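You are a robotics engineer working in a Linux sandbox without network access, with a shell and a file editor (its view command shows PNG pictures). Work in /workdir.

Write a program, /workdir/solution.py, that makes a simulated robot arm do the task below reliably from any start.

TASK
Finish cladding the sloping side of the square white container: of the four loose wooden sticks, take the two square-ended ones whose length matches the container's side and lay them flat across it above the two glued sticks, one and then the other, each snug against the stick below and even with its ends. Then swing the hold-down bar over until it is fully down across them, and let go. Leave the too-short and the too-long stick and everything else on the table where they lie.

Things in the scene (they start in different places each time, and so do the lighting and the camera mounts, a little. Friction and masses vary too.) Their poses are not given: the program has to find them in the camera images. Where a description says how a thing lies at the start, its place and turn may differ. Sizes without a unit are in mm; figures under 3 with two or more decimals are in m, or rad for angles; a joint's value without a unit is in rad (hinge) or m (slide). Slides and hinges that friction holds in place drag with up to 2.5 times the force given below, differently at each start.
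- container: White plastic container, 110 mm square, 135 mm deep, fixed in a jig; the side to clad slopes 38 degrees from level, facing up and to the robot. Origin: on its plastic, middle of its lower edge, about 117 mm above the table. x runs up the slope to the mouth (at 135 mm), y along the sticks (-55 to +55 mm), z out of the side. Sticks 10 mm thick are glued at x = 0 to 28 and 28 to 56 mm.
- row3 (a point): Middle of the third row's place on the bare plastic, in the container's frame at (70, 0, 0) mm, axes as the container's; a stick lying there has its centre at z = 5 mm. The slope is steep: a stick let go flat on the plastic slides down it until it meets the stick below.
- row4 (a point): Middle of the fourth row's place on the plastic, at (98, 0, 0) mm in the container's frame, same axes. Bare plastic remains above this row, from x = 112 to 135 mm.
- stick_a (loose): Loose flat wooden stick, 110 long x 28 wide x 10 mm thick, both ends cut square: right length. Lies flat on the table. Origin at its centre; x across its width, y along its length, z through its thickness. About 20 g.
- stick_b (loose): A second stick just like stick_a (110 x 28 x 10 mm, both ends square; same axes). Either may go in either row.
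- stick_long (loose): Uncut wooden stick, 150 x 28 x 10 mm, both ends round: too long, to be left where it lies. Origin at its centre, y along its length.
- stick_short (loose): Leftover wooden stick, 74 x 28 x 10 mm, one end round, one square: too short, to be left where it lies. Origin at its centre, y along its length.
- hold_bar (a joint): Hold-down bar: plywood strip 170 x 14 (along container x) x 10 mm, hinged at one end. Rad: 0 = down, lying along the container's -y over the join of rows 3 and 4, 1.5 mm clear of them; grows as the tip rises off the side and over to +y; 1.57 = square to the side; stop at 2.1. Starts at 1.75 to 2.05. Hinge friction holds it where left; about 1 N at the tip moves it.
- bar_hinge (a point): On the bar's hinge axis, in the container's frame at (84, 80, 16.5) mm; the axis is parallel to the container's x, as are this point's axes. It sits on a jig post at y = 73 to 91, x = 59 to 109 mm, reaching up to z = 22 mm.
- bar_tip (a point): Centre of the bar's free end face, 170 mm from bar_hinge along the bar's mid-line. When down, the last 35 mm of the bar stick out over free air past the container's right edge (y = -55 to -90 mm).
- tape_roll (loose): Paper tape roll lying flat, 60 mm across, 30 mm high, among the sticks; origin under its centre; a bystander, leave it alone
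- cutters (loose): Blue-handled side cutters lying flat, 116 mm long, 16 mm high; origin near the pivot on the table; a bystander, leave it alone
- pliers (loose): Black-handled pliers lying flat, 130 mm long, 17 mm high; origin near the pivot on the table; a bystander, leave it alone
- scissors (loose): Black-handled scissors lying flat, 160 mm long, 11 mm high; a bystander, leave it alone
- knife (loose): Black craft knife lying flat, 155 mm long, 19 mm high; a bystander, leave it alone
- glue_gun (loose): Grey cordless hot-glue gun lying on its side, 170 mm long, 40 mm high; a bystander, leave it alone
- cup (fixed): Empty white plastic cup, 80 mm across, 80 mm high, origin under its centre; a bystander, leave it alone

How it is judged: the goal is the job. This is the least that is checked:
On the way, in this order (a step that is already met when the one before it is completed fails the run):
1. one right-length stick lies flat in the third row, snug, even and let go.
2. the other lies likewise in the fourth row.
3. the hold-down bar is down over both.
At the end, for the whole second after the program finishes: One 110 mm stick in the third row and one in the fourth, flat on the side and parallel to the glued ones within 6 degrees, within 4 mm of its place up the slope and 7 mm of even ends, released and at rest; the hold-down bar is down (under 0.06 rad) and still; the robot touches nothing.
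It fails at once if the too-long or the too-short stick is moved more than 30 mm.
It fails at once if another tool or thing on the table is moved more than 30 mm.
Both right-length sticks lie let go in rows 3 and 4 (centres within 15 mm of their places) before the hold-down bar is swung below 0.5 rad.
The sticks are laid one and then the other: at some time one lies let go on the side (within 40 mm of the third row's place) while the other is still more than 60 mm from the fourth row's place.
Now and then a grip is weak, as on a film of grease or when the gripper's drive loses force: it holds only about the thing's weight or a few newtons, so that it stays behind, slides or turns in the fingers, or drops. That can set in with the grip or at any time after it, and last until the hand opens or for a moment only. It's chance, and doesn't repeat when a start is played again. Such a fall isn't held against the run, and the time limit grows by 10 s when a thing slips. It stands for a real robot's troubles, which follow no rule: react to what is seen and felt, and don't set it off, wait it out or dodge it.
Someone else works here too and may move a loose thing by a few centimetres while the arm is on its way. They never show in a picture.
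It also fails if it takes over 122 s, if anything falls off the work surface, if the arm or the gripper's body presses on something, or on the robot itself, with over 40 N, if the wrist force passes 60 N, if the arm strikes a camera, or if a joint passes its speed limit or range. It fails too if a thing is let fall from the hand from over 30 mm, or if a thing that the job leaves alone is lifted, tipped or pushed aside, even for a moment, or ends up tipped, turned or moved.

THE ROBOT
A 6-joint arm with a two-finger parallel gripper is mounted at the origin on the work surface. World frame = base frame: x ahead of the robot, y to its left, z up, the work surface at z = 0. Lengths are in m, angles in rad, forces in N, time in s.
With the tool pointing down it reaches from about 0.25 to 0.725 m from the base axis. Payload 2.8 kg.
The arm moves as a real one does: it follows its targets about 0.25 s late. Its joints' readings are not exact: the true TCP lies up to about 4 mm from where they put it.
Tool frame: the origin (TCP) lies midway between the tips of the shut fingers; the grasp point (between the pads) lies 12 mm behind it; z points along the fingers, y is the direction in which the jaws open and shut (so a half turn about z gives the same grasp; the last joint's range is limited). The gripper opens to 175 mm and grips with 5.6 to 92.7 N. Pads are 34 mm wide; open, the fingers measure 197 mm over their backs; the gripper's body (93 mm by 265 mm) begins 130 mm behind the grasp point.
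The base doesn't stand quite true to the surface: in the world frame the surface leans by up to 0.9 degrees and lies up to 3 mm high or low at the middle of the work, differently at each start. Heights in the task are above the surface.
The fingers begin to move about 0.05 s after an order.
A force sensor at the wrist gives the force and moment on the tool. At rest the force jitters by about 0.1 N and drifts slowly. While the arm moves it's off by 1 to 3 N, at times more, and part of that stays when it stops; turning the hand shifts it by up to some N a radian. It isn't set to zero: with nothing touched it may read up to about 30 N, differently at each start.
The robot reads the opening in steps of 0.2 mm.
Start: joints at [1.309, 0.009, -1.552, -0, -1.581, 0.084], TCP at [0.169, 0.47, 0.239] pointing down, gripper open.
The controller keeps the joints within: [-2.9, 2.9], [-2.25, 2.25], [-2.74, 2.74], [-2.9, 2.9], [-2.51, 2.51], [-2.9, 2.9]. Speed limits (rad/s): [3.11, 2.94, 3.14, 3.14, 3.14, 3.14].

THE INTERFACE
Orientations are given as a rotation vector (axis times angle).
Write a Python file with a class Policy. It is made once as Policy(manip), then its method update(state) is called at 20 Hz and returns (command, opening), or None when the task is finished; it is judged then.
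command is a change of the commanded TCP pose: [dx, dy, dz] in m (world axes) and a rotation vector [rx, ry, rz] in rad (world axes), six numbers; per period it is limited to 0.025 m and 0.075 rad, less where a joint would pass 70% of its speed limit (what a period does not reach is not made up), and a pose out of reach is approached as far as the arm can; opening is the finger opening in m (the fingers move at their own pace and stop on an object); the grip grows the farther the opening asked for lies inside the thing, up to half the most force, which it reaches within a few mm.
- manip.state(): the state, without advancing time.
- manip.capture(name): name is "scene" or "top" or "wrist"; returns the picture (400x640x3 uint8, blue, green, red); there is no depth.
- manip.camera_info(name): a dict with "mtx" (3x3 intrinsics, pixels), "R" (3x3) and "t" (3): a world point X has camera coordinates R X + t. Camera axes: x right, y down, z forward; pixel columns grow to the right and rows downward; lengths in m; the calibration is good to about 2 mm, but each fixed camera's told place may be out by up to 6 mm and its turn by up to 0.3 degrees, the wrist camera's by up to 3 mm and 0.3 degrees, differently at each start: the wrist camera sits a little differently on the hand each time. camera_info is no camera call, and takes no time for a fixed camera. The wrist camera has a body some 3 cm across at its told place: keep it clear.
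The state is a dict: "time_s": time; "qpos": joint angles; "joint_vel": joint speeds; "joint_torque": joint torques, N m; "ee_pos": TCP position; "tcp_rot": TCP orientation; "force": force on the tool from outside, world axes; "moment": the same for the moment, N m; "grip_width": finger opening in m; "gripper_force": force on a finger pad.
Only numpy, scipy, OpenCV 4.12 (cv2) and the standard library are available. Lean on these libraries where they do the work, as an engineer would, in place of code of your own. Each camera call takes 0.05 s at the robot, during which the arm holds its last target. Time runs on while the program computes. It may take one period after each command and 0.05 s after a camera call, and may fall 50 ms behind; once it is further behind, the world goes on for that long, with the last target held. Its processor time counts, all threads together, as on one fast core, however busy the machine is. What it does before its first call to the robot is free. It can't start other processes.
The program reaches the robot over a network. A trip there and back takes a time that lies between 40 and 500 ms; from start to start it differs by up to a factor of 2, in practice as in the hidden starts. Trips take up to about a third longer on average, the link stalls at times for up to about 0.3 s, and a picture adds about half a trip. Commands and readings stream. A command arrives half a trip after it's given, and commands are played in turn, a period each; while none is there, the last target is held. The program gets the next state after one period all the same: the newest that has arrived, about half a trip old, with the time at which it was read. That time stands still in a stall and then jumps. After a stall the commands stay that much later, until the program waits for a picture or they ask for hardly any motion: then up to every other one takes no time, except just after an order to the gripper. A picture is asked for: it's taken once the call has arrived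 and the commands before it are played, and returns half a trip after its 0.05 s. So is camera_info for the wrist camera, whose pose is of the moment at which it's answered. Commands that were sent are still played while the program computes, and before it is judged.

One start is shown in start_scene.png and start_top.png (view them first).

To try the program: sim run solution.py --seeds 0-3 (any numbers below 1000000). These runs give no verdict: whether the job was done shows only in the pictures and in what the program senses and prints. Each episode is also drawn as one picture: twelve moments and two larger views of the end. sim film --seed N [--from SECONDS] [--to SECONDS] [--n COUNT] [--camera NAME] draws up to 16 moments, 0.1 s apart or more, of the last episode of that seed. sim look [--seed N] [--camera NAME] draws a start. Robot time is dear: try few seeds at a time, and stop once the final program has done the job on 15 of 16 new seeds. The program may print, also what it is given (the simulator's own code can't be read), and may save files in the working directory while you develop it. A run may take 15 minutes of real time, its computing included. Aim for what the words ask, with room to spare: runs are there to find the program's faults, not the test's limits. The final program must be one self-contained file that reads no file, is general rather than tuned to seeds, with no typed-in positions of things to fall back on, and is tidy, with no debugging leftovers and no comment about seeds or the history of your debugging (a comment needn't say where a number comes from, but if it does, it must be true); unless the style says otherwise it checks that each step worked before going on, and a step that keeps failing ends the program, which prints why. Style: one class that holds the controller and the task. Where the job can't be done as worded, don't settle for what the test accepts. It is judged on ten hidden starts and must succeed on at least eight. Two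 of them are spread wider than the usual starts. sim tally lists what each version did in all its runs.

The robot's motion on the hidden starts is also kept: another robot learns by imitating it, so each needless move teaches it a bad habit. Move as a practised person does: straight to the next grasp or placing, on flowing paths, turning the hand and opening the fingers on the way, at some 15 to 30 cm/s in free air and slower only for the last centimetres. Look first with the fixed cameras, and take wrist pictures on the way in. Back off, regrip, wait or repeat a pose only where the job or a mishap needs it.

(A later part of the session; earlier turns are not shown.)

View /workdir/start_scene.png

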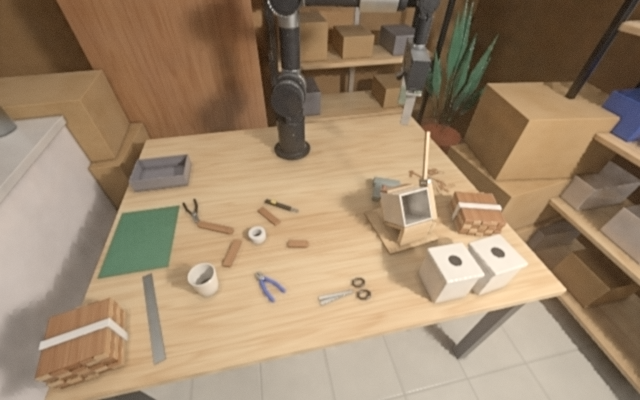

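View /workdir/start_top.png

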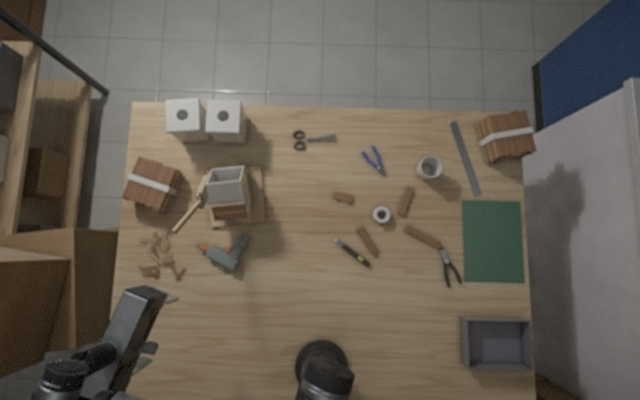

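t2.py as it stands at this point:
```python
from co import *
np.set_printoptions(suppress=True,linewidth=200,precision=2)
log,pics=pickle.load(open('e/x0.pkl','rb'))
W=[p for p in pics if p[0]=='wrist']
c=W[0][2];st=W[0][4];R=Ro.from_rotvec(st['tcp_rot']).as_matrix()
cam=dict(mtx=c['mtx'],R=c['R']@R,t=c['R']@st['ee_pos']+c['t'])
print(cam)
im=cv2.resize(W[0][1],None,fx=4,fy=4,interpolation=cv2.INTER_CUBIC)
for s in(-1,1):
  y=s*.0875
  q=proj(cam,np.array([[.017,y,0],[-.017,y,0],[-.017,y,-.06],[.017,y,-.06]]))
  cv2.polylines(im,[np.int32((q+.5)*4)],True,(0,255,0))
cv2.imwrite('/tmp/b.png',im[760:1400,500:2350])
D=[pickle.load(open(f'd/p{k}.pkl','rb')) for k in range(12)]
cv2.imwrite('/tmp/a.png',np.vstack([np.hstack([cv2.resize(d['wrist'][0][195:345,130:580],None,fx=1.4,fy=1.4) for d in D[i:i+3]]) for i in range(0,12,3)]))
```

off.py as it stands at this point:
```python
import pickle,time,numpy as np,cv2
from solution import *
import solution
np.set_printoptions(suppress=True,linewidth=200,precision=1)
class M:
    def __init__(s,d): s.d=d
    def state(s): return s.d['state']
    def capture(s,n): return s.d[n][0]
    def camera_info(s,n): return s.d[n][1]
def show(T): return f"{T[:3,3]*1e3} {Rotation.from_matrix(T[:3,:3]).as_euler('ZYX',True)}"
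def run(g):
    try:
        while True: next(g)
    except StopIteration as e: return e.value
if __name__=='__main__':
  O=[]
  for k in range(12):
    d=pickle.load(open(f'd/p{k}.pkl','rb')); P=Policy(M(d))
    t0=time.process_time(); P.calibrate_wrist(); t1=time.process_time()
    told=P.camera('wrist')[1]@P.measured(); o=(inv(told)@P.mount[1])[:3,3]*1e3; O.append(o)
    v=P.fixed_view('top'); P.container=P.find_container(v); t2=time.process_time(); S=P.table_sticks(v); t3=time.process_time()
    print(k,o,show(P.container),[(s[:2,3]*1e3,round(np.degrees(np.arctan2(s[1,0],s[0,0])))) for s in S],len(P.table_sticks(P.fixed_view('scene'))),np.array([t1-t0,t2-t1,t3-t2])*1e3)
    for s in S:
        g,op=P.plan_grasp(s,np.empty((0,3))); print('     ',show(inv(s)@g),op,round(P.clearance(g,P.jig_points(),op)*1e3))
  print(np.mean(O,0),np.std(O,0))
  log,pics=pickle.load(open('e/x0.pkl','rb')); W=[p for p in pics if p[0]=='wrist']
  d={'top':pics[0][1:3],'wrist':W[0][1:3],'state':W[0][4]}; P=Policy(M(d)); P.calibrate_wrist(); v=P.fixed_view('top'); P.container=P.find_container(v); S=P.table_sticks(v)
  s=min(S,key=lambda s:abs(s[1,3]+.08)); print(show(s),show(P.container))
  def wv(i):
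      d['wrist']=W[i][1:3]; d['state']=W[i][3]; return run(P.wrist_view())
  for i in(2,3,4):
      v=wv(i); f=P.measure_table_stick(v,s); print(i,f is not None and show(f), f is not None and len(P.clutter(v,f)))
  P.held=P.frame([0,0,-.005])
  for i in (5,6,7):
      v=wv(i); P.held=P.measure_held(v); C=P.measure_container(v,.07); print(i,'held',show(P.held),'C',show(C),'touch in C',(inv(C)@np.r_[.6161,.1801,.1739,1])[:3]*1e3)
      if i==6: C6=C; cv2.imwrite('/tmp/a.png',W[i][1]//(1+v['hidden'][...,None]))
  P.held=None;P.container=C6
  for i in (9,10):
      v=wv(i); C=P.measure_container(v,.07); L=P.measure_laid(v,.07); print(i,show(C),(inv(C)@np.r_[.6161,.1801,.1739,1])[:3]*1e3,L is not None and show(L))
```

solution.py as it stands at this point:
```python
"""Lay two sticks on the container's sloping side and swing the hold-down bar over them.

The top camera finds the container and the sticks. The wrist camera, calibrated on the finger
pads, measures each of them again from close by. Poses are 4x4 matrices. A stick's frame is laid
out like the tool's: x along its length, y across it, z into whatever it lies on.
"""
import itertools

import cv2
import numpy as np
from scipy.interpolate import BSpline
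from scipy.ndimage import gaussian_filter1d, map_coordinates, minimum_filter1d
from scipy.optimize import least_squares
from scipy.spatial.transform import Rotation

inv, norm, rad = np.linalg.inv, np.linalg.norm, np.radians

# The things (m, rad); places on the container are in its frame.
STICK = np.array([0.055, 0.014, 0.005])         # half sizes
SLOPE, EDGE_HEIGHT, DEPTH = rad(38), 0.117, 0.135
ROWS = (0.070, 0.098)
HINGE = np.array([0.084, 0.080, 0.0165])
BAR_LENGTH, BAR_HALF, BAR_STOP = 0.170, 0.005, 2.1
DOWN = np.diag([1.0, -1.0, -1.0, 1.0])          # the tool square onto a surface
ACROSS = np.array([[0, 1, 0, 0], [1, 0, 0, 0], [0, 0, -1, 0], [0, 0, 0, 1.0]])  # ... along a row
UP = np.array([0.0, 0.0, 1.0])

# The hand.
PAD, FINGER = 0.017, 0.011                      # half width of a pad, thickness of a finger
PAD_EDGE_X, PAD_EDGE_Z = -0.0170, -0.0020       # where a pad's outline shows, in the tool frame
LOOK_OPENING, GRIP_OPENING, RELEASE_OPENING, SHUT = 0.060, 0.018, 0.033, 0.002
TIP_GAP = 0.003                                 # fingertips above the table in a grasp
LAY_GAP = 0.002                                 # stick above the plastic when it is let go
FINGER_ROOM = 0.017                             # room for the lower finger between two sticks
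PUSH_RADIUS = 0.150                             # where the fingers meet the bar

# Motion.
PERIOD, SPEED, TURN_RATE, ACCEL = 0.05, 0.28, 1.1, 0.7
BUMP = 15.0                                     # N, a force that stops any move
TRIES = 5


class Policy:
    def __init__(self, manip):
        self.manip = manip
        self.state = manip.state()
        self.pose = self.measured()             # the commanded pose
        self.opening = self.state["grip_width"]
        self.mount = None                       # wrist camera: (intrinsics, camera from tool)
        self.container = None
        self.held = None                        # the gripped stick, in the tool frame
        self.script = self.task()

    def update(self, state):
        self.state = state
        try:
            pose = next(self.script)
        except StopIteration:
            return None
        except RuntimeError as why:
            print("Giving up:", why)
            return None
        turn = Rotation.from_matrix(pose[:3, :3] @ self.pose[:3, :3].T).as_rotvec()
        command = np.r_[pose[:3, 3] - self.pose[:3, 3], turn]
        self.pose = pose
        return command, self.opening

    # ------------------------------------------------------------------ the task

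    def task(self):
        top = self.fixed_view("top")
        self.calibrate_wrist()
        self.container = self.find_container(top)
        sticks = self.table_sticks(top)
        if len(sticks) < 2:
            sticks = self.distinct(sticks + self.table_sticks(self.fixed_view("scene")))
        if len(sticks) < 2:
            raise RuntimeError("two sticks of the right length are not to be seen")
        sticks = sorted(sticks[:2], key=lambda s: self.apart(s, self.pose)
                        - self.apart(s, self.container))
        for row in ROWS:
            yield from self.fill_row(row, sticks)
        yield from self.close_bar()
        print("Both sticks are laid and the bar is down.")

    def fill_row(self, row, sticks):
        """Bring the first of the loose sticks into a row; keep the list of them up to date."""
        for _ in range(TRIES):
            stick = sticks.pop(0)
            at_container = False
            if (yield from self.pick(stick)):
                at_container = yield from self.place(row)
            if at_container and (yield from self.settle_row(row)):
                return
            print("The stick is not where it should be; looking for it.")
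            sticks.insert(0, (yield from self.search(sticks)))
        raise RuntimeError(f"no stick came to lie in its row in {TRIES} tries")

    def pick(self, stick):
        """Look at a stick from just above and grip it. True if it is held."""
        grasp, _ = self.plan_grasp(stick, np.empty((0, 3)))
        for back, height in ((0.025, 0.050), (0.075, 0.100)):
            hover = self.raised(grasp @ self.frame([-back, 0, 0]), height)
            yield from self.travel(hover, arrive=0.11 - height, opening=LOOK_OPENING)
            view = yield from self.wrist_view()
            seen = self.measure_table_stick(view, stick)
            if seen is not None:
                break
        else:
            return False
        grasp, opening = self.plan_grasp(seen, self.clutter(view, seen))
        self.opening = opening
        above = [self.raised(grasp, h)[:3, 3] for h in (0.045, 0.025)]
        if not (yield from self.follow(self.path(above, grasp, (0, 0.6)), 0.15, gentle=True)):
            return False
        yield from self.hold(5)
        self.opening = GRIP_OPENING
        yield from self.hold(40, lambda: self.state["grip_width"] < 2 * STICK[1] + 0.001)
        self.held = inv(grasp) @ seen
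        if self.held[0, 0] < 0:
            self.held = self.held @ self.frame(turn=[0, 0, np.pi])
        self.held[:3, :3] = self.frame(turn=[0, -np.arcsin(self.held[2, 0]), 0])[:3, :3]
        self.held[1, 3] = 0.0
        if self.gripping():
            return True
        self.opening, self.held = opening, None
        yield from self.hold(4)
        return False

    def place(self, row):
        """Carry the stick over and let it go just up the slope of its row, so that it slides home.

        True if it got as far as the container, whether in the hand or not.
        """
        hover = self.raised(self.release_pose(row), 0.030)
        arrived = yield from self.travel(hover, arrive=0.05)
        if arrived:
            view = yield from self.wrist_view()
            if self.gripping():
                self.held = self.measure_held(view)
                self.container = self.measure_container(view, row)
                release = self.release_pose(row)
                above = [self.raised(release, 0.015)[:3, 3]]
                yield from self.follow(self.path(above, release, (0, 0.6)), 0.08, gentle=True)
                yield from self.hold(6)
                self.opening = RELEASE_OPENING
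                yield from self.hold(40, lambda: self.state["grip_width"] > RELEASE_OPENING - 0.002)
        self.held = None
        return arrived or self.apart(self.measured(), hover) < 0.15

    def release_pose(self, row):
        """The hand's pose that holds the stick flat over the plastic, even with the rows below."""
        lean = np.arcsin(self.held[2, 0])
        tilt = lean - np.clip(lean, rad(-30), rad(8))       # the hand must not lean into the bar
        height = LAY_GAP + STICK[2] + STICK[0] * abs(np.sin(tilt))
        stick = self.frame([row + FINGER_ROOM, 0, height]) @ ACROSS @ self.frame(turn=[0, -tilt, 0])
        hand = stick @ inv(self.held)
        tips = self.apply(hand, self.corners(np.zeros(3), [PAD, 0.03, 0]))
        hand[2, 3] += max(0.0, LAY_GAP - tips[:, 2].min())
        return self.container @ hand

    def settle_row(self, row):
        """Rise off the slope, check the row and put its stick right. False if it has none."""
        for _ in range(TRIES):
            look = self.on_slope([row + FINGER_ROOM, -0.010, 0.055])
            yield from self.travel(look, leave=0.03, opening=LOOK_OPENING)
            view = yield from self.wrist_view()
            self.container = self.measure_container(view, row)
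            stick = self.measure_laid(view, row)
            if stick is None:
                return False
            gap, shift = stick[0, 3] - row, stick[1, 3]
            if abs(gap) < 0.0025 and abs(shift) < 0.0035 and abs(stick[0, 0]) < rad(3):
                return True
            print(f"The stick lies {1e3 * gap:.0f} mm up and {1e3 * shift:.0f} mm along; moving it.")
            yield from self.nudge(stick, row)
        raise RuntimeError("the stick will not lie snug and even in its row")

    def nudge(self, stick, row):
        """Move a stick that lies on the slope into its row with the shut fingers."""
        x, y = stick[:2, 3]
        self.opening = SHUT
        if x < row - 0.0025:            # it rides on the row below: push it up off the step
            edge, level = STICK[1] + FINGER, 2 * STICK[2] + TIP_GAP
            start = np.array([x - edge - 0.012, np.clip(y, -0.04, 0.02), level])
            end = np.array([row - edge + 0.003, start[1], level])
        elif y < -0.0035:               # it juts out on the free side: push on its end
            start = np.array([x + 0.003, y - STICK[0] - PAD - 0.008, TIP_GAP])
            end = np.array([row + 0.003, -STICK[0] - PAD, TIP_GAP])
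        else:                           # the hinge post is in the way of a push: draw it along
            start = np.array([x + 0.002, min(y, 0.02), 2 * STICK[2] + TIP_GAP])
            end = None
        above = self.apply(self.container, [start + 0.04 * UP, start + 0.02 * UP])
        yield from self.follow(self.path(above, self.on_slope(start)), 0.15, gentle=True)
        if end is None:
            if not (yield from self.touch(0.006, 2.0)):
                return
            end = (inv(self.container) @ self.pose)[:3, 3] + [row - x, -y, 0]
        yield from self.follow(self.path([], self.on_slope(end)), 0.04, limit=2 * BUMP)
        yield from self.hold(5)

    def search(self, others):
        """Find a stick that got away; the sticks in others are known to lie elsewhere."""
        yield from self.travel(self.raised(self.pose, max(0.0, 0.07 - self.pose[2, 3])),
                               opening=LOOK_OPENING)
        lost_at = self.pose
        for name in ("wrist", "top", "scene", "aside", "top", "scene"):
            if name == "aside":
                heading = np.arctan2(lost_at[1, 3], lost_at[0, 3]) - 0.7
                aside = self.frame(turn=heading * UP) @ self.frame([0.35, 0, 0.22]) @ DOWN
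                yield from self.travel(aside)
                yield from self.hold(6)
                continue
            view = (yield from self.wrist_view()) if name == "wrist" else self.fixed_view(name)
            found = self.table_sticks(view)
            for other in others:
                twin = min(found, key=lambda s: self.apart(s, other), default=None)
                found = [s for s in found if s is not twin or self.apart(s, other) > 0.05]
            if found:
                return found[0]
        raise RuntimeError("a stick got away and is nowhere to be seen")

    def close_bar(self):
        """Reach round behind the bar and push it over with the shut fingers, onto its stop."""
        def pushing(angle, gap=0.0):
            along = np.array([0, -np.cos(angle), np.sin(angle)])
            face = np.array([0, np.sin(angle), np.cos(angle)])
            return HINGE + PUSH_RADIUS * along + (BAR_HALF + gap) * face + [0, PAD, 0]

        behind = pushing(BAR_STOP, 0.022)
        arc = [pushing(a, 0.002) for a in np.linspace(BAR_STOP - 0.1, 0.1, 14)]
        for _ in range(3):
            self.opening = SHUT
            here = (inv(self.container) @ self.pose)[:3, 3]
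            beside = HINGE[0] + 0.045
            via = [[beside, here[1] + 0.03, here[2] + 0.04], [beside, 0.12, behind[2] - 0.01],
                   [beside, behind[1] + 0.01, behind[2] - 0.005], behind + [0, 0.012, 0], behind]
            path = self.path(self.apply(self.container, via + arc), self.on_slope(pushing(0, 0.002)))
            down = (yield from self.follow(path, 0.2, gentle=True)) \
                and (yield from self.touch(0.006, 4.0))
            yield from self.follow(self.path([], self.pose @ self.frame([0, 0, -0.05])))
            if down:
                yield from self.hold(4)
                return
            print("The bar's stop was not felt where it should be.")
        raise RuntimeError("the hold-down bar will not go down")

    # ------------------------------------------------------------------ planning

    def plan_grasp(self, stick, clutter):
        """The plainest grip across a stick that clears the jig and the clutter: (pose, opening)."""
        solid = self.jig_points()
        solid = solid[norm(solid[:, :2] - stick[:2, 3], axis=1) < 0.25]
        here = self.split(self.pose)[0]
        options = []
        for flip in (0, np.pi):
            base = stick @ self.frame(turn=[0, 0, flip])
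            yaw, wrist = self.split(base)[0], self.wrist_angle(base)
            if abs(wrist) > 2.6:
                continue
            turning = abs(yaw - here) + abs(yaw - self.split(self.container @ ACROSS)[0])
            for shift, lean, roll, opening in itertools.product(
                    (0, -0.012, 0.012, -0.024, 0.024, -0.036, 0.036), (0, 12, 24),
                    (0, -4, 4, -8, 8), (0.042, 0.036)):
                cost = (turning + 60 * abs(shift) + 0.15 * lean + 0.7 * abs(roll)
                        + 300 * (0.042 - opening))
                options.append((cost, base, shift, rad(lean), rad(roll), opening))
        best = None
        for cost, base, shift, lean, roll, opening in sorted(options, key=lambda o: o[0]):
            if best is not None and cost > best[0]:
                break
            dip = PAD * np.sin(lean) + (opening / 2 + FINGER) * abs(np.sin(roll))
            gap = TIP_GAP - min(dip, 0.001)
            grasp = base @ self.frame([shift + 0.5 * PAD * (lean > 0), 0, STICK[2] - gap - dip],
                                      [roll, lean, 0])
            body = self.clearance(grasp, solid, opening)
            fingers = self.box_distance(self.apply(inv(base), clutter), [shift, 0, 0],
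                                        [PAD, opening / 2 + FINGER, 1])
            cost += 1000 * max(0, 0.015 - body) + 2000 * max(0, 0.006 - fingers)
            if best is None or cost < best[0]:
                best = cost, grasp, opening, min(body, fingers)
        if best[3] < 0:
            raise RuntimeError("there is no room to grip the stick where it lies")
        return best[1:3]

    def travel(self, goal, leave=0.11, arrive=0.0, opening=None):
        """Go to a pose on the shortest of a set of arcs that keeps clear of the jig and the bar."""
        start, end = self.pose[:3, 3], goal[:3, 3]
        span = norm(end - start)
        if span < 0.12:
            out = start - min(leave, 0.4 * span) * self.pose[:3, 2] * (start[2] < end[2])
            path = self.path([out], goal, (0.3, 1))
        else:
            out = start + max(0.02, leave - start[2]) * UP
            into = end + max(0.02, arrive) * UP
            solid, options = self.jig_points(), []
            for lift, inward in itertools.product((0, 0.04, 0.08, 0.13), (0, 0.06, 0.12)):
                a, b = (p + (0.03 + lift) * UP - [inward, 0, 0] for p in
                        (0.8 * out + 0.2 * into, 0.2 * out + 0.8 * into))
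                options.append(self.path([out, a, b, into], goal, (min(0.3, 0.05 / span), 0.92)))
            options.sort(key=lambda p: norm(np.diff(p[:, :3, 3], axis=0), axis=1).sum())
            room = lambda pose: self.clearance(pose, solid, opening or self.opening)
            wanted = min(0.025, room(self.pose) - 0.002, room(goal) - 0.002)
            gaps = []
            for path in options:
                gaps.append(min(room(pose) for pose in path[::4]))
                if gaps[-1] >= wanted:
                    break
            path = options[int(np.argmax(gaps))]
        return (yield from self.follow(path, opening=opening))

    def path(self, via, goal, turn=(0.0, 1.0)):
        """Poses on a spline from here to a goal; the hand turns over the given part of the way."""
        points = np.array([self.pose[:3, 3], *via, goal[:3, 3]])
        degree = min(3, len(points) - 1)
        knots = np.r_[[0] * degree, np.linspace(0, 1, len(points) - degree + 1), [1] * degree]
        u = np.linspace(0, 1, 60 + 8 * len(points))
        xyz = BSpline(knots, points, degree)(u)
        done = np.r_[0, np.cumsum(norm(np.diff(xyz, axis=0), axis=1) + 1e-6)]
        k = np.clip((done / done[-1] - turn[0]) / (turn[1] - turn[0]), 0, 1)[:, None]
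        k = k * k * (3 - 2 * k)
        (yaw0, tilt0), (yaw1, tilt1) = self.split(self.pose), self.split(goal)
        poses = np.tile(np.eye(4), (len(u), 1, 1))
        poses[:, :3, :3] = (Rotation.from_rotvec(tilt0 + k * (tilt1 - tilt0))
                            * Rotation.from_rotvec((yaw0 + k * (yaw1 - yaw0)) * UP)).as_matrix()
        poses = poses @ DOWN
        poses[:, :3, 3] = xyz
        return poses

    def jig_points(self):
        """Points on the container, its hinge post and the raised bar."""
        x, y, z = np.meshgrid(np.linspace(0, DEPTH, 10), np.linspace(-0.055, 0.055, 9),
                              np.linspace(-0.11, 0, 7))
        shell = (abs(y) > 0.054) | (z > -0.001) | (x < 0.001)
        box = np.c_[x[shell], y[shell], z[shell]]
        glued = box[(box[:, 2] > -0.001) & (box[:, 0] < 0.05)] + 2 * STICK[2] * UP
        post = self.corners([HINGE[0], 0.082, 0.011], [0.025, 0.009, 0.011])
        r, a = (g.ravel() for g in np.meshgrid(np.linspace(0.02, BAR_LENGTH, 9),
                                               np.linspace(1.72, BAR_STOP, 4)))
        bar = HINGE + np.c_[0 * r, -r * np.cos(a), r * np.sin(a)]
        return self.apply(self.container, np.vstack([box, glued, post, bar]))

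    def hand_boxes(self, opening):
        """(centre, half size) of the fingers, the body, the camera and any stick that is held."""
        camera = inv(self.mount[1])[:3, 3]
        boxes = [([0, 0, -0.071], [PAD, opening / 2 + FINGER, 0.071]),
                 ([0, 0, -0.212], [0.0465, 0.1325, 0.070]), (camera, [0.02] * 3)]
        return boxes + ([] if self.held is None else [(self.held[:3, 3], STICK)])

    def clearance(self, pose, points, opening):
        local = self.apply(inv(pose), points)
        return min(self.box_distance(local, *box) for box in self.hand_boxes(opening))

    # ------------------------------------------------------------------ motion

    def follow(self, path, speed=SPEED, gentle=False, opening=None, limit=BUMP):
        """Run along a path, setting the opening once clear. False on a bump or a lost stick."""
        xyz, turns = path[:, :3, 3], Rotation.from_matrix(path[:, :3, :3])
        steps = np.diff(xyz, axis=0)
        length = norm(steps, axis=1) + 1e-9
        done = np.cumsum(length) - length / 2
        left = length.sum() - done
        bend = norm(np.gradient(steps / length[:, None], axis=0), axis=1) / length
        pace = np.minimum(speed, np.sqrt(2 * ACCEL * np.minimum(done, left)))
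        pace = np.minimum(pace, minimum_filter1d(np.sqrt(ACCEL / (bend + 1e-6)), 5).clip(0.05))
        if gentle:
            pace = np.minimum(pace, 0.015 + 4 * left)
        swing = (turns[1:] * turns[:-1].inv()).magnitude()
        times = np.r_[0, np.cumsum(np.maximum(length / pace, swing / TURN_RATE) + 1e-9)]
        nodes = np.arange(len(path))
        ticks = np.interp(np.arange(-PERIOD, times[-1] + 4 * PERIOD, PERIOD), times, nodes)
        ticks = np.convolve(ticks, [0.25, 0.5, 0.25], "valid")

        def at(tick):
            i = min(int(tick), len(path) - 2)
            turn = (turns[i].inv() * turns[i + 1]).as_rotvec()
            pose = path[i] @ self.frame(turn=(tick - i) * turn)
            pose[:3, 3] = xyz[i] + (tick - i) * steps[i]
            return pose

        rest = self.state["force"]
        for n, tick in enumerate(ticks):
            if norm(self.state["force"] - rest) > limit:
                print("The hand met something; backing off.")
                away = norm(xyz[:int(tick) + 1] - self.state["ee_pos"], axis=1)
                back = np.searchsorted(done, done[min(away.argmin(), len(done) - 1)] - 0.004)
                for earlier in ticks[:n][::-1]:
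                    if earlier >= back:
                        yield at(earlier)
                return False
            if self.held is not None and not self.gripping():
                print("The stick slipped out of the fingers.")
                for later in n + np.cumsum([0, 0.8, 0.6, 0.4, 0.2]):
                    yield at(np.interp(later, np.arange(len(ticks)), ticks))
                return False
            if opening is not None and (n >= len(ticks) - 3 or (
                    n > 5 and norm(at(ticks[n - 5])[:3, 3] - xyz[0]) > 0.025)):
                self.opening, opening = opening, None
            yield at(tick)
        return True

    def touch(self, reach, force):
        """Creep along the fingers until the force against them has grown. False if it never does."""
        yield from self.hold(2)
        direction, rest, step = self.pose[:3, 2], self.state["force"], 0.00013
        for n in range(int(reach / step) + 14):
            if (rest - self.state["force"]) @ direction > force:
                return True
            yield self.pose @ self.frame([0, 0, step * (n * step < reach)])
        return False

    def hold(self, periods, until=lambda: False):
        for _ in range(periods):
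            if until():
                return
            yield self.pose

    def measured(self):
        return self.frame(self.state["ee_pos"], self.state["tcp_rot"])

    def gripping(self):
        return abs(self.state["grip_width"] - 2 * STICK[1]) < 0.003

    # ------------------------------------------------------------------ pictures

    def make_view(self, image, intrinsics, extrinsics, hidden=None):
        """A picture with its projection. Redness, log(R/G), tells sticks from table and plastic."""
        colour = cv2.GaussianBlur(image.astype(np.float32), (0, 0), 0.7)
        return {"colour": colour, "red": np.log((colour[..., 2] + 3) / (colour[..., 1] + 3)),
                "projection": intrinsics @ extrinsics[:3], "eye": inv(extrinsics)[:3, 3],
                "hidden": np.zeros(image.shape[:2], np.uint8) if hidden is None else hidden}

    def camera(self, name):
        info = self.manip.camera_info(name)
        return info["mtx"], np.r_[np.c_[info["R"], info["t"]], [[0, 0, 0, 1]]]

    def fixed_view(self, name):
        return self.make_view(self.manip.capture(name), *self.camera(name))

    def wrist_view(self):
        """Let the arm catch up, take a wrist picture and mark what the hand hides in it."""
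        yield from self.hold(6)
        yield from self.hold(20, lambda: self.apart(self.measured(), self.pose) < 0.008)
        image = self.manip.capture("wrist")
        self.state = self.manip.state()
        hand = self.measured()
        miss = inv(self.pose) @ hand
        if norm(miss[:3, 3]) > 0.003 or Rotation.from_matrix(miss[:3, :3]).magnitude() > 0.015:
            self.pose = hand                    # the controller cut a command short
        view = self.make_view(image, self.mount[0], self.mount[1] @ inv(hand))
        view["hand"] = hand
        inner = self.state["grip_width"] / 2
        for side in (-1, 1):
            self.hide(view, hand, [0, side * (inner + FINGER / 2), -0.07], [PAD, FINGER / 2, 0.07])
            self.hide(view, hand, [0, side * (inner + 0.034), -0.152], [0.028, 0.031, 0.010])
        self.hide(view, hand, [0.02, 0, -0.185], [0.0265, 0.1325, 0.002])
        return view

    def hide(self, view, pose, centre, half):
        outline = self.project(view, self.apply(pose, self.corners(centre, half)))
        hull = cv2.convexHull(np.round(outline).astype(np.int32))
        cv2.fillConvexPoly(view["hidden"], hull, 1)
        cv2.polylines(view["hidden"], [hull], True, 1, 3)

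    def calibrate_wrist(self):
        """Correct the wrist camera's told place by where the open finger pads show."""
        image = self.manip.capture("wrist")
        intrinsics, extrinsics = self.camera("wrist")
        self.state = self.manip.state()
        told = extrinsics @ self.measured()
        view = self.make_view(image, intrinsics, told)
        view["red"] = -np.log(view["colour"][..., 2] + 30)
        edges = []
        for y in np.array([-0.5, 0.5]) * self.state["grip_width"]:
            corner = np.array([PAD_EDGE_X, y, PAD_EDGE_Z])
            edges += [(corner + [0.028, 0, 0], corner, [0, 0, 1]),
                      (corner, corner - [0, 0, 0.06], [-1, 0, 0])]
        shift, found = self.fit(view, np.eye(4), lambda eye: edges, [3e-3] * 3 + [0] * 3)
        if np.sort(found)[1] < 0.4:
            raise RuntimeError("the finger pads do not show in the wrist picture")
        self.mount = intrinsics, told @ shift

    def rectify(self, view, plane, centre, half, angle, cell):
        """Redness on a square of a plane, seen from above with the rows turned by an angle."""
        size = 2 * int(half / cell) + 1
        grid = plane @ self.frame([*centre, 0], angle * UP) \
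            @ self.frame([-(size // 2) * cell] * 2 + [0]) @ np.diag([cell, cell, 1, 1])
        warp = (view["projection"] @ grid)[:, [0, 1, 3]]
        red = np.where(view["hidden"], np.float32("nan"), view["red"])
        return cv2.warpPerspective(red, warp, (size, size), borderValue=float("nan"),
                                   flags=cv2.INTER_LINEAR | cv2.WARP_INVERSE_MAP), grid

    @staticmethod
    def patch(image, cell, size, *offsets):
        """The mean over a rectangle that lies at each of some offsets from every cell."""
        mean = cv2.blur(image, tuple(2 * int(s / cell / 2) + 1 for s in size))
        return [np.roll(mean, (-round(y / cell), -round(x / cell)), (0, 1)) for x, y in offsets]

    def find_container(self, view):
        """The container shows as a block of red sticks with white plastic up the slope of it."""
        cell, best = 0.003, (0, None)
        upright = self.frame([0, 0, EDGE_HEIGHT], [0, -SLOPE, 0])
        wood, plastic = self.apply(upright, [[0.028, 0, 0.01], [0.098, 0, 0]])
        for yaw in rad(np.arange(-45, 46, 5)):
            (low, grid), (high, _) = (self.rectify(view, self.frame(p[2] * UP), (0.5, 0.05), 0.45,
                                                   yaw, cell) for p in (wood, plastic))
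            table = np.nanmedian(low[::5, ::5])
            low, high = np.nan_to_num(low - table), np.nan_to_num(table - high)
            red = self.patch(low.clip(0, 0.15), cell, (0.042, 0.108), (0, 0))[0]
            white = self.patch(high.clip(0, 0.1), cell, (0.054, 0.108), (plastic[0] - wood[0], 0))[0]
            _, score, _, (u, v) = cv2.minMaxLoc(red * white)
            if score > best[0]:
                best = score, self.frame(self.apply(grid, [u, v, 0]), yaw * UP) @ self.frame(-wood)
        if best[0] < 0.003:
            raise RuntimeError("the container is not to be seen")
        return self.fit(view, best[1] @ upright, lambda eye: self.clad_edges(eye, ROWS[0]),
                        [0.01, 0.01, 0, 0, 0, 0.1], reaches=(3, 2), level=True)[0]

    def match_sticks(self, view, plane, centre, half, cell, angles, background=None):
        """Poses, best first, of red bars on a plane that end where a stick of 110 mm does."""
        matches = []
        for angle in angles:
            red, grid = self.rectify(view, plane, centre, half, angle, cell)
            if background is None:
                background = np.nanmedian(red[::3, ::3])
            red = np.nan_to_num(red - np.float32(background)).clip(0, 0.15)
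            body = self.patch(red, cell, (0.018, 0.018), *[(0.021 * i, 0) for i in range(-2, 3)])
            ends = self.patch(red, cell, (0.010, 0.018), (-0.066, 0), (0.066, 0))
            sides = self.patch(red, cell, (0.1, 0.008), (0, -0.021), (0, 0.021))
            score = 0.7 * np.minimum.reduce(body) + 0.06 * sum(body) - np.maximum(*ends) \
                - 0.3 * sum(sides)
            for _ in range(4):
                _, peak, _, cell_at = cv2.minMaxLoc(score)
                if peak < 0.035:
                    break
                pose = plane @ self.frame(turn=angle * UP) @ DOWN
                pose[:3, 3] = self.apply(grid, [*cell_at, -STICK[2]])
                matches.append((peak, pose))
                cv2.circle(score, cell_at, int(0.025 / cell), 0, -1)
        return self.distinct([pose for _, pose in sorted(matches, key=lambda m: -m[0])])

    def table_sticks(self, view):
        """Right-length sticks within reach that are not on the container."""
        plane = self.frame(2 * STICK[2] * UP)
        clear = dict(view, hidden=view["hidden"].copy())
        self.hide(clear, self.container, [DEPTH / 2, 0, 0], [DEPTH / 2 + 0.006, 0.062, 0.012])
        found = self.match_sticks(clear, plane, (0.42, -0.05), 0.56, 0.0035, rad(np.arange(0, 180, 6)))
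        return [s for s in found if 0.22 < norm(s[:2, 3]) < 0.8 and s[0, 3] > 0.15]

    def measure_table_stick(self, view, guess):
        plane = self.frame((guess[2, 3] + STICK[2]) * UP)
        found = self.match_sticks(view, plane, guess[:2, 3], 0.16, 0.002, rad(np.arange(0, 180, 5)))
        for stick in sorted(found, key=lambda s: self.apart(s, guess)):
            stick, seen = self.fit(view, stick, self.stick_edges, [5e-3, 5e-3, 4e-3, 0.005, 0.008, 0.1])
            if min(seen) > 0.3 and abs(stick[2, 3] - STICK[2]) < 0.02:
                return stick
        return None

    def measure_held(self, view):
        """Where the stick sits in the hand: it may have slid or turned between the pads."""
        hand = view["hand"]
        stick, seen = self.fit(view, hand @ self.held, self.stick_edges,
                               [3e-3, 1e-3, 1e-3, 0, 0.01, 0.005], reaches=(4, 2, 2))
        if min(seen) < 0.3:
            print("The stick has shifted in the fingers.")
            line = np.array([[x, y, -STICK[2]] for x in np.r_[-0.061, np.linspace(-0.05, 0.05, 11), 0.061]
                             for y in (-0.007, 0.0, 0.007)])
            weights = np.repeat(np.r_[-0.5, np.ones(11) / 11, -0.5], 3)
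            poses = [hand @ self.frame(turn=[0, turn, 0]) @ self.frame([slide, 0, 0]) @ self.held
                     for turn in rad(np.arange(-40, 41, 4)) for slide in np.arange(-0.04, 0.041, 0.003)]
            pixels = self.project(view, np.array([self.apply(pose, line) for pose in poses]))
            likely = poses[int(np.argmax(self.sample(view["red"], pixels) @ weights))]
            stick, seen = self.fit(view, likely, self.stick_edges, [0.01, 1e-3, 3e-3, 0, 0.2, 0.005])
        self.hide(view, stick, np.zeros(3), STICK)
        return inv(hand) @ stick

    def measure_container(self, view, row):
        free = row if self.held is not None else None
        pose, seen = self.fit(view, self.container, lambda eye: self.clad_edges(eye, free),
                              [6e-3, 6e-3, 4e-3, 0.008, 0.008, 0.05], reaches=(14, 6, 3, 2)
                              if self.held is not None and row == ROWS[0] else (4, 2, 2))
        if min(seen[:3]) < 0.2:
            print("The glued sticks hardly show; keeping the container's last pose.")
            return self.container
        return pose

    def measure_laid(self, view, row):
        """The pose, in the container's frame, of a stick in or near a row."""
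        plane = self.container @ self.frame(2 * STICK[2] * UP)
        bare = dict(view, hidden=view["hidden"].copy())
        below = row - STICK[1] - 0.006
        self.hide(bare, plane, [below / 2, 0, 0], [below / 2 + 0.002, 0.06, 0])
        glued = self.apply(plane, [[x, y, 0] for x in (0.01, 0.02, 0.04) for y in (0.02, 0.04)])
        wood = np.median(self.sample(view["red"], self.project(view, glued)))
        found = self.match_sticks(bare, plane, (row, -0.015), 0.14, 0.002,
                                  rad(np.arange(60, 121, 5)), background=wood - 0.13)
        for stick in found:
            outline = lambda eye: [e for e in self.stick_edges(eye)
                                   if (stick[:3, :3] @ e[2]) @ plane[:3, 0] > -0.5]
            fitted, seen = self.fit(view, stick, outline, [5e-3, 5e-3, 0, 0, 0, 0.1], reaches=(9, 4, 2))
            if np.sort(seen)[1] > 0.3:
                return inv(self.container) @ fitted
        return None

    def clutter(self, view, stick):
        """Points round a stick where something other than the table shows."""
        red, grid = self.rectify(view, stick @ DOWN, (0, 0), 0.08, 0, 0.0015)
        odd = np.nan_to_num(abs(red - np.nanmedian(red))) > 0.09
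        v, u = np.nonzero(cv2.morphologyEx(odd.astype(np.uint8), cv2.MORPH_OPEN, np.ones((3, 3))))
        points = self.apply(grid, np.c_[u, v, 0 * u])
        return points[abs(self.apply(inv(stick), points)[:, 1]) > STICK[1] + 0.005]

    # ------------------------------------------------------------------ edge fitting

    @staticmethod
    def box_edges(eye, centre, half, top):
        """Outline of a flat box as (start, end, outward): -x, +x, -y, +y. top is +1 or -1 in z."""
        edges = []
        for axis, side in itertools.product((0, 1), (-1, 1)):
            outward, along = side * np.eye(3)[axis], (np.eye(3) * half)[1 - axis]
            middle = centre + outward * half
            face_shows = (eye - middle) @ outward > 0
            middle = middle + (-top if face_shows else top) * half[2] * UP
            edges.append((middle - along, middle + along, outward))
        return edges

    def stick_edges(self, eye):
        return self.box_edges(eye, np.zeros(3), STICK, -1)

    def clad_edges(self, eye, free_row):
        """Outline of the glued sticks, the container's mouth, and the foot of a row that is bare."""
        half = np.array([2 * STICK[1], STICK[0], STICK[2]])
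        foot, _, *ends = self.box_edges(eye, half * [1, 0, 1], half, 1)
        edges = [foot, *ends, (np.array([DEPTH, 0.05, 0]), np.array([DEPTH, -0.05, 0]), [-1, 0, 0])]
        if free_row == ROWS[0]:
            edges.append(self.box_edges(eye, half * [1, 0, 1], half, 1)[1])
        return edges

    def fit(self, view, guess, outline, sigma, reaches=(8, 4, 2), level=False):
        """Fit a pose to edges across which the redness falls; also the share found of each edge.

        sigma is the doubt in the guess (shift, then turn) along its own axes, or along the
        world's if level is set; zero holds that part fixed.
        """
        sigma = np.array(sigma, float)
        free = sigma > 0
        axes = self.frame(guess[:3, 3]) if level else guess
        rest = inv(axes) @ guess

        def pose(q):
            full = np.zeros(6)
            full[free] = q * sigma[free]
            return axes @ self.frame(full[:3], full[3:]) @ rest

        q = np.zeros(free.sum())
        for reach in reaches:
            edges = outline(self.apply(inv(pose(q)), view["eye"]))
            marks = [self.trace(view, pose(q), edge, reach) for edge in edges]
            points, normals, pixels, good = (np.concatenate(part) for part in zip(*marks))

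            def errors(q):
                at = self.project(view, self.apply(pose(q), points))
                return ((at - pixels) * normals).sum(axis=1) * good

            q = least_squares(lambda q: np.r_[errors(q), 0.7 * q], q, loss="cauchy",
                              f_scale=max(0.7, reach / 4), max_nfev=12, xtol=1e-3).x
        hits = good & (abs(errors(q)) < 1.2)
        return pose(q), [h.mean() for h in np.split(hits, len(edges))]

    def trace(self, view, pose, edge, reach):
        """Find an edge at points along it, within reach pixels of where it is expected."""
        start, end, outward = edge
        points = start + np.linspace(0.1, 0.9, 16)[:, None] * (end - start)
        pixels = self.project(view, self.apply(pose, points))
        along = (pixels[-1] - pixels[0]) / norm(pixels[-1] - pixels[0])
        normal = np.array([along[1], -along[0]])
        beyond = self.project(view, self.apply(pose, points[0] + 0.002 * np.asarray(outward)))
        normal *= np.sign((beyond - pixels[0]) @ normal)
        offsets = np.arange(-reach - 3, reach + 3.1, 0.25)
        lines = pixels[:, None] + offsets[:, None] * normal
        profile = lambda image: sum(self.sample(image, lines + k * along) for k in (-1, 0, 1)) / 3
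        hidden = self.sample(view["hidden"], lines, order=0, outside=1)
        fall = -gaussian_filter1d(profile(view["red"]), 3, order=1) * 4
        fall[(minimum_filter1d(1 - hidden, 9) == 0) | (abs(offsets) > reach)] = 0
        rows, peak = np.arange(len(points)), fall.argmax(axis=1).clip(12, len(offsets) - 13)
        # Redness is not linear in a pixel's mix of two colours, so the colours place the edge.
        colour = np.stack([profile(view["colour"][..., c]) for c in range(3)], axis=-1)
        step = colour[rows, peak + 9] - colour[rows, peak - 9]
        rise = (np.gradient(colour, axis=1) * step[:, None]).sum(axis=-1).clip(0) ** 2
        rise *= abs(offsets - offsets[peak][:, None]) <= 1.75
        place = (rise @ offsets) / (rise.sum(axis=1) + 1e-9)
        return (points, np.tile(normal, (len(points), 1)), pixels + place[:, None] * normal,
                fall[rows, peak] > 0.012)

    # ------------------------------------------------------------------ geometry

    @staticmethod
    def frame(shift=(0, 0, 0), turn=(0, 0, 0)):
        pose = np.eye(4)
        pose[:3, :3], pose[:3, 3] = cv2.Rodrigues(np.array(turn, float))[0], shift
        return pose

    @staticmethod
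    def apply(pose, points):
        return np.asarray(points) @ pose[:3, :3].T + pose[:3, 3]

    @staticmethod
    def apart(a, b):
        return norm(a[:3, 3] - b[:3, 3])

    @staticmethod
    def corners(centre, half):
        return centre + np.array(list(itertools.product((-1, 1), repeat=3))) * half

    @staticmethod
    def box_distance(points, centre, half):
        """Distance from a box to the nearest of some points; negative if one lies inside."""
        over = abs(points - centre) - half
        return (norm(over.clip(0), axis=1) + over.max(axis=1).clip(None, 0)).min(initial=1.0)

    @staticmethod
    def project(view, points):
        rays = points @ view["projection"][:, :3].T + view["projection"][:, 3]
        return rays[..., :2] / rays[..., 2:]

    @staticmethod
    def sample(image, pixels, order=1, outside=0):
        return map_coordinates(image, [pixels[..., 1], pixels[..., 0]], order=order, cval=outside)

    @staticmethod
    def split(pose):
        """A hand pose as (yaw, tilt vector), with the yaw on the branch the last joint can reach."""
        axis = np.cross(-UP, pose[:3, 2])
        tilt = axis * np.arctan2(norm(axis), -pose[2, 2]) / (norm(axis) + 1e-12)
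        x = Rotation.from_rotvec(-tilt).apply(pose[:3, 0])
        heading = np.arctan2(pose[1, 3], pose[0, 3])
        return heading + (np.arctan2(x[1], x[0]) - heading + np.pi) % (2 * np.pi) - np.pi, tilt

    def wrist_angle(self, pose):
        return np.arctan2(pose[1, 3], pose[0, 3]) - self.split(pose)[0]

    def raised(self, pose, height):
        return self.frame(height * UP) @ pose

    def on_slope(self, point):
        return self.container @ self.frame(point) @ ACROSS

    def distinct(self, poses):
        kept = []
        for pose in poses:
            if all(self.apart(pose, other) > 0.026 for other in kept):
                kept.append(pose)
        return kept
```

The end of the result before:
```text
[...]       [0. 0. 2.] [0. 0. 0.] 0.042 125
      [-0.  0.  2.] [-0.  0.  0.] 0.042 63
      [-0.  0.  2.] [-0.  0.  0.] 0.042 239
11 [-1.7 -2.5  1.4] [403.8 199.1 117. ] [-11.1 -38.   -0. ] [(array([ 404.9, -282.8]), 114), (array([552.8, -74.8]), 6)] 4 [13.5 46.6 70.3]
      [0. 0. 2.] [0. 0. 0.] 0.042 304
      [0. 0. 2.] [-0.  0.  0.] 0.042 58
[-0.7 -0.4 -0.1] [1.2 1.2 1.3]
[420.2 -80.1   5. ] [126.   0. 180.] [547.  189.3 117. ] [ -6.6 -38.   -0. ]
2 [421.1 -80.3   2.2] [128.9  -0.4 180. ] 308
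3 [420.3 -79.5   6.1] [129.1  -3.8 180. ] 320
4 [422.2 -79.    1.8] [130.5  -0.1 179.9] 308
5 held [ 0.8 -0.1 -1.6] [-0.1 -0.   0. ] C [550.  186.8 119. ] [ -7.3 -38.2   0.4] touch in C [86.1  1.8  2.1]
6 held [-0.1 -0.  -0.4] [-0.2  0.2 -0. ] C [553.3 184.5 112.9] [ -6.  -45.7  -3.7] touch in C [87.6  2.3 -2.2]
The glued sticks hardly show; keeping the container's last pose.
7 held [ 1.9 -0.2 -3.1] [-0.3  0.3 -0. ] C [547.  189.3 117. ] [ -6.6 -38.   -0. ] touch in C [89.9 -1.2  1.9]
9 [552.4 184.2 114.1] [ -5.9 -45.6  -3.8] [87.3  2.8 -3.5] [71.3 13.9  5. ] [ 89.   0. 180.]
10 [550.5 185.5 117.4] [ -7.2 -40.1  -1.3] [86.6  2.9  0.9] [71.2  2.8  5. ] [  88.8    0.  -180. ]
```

```bash
cd /workdir; python3 - <<'E'
s=open('solution.py').read()
s=s.replace("""            q = least_squares(lambda q: np.r_[errors(q), 0.7 * q], q, loss="cauchy",
                              f_scale=max(0.7, reach / 4), max_nfev=12, xtol=1e-3).x
""","""            def residuals(q, scale=max(0.7, reach / 4)):
                e = errors(q) / scale
                return np.r_[np.sign(e) * scale * np.sqrt(np.log1p(e * e)), 1.5 * q]

            q = least_squares(residuals, q, max_nfev=12, xtol=1e-3).x
""")
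open('solution.py','w').write(s)
E
cat > vis.py <<'E'
from off import *
TILES=[]
def hook(P):
    of=P.fit
    def fit(view,guess,outline,*a,**k):
        pose,seen=of(view,guess,outline,*a,**k); Z=4
        E=outline(P.apply(inv(pose),view['eye'])); im=cv2.resize(view['colour'].clip(0,255).astype('u1'),None,fx=Z,fy=Z,interpolation=cv2.INTER_CUBIC); res=[]; allp=[]
        for e in E:
            pts,n,px,g=P.trace(view,pose,e,3); at=P.project(view,P.apply(pose,pts)); allp.append(at)
            res.append(np.median(((px-at)*n).sum(1)[g]) if g.any() else np.nan)
            cv2.line(im,*[tuple(np.int32((p+.5)*Z)) for p in at[[0,-1]]],(255,0,0))
            for p,gg in zip(px,g): cv2.circle(im,tuple(np.int32((p+.5)*Z)),2,(0,255,0) if gg else (0,0,255),-1)
        c=np.vstack(allp);c=(c.min(0)+c.max(0))/2*Z
        TILES.append(cv2.getRectSubPix(im,(780,780),tuple(c))); print('   fit',np.round(seen,2).tolist(),np.round(res,2).tolist())
        return pose,seen
    P.fit=fit
def out(T,f='/tmp/a.png'):
    T=list(T)
    while len(T)%3:T.append(T[0]*0)
    cv2.imwrite(f,np.vstack([np.hstack(T[i:i+3]) for i in range(0,len(T),3)]))
if __name__=='__main__':
  log,pics=pickle.load(open('e/x0.pkl','rb')); W=[p for p in pics if p[0]=='wrist']
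  d={'top':pics[0][1:3],'wrist':W[0][1:3],'state':W[0][4]}; P=Policy(M(d)); P.calibrate_wrist(); v=P.fixed_view('top'); P.container=P.find_container(v); S=P.table_sticks(v)
  s=min(S,key=lambda s:abs(s[1,3]+.08)); hook(P)
  def wv(i):
      d['wrist']=W[i][1:3]; d['state']=W[i][3]; return run(P.wrist_view())
  for i in(2,3):
      v=wv(i); f=P.measure_table_stick(v,s); print(i,f is not None and show(f))
  P.held=P.frame([0,0,-.005])
  for i in (6,):
      v=wv(i); P.held=P.measure_held(v); C=P.measure_container(v,.07); print(i,'held',show(P.held),'C',show(C),'touch in C',(inv(C)@np.r_[.6161,.1801,.1739,1])[:3]*1e3)
  P.held=None;P.container=C
  for i in (9,):
      v=wv(i); C=P.measure_container(v,.07); L=P.measure_laid(v,.07); print(i,show(C),(inv(C)@np.r_[.6161,.1801,.1739,1])[:3]*1e3,L is not None and show(L))
  out(TILES)
E
python3 vis.py
```

View /tmp/a.png

```text
   fit [0.94, 1.0, 0.75, 1.0] [-0.3, -0.19, 0.74, 0.28]
2 [421.  -80.3   2.4] [128.9  -0.1 180. ]
   fit [1.0, 0.81, 0.94, 0.75] [-0.12, -0.34, 0.53, 0.62]
3 [420.7 -79.8   2.2] [128.9  -0.1 180. ]
   fit [0.31, 0.81, 0.31, 0.5] [-1.52, -0.62, -0.23, -0.26]
   fit [0.94, 0.81, 1.0, 0.75, 0.0] [0.0, -0.32, -0.11, -0.23, -2.41]
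6 held [ 0.7 -0.3 -3.7] [-0.   0.4 -0. ] C [549.6 186.5 119.2] [ -7.7 -38.1   0.3] touch in C [86.3  2.5  1.8]
   fit [1.0, 0.62, 1.0, 0.69] [0.09, -0.11, -0.1, -0.1]
   fit [0.56, 1.0, 1.0] [0.47, 0.23, 0.02]
9 [548.8 186.  119.9] [ -7.4 -38.2   0.2] [86.4  2.8  0.7] [69.3  1.8  5. ] [ 90.   0. 180.]
```

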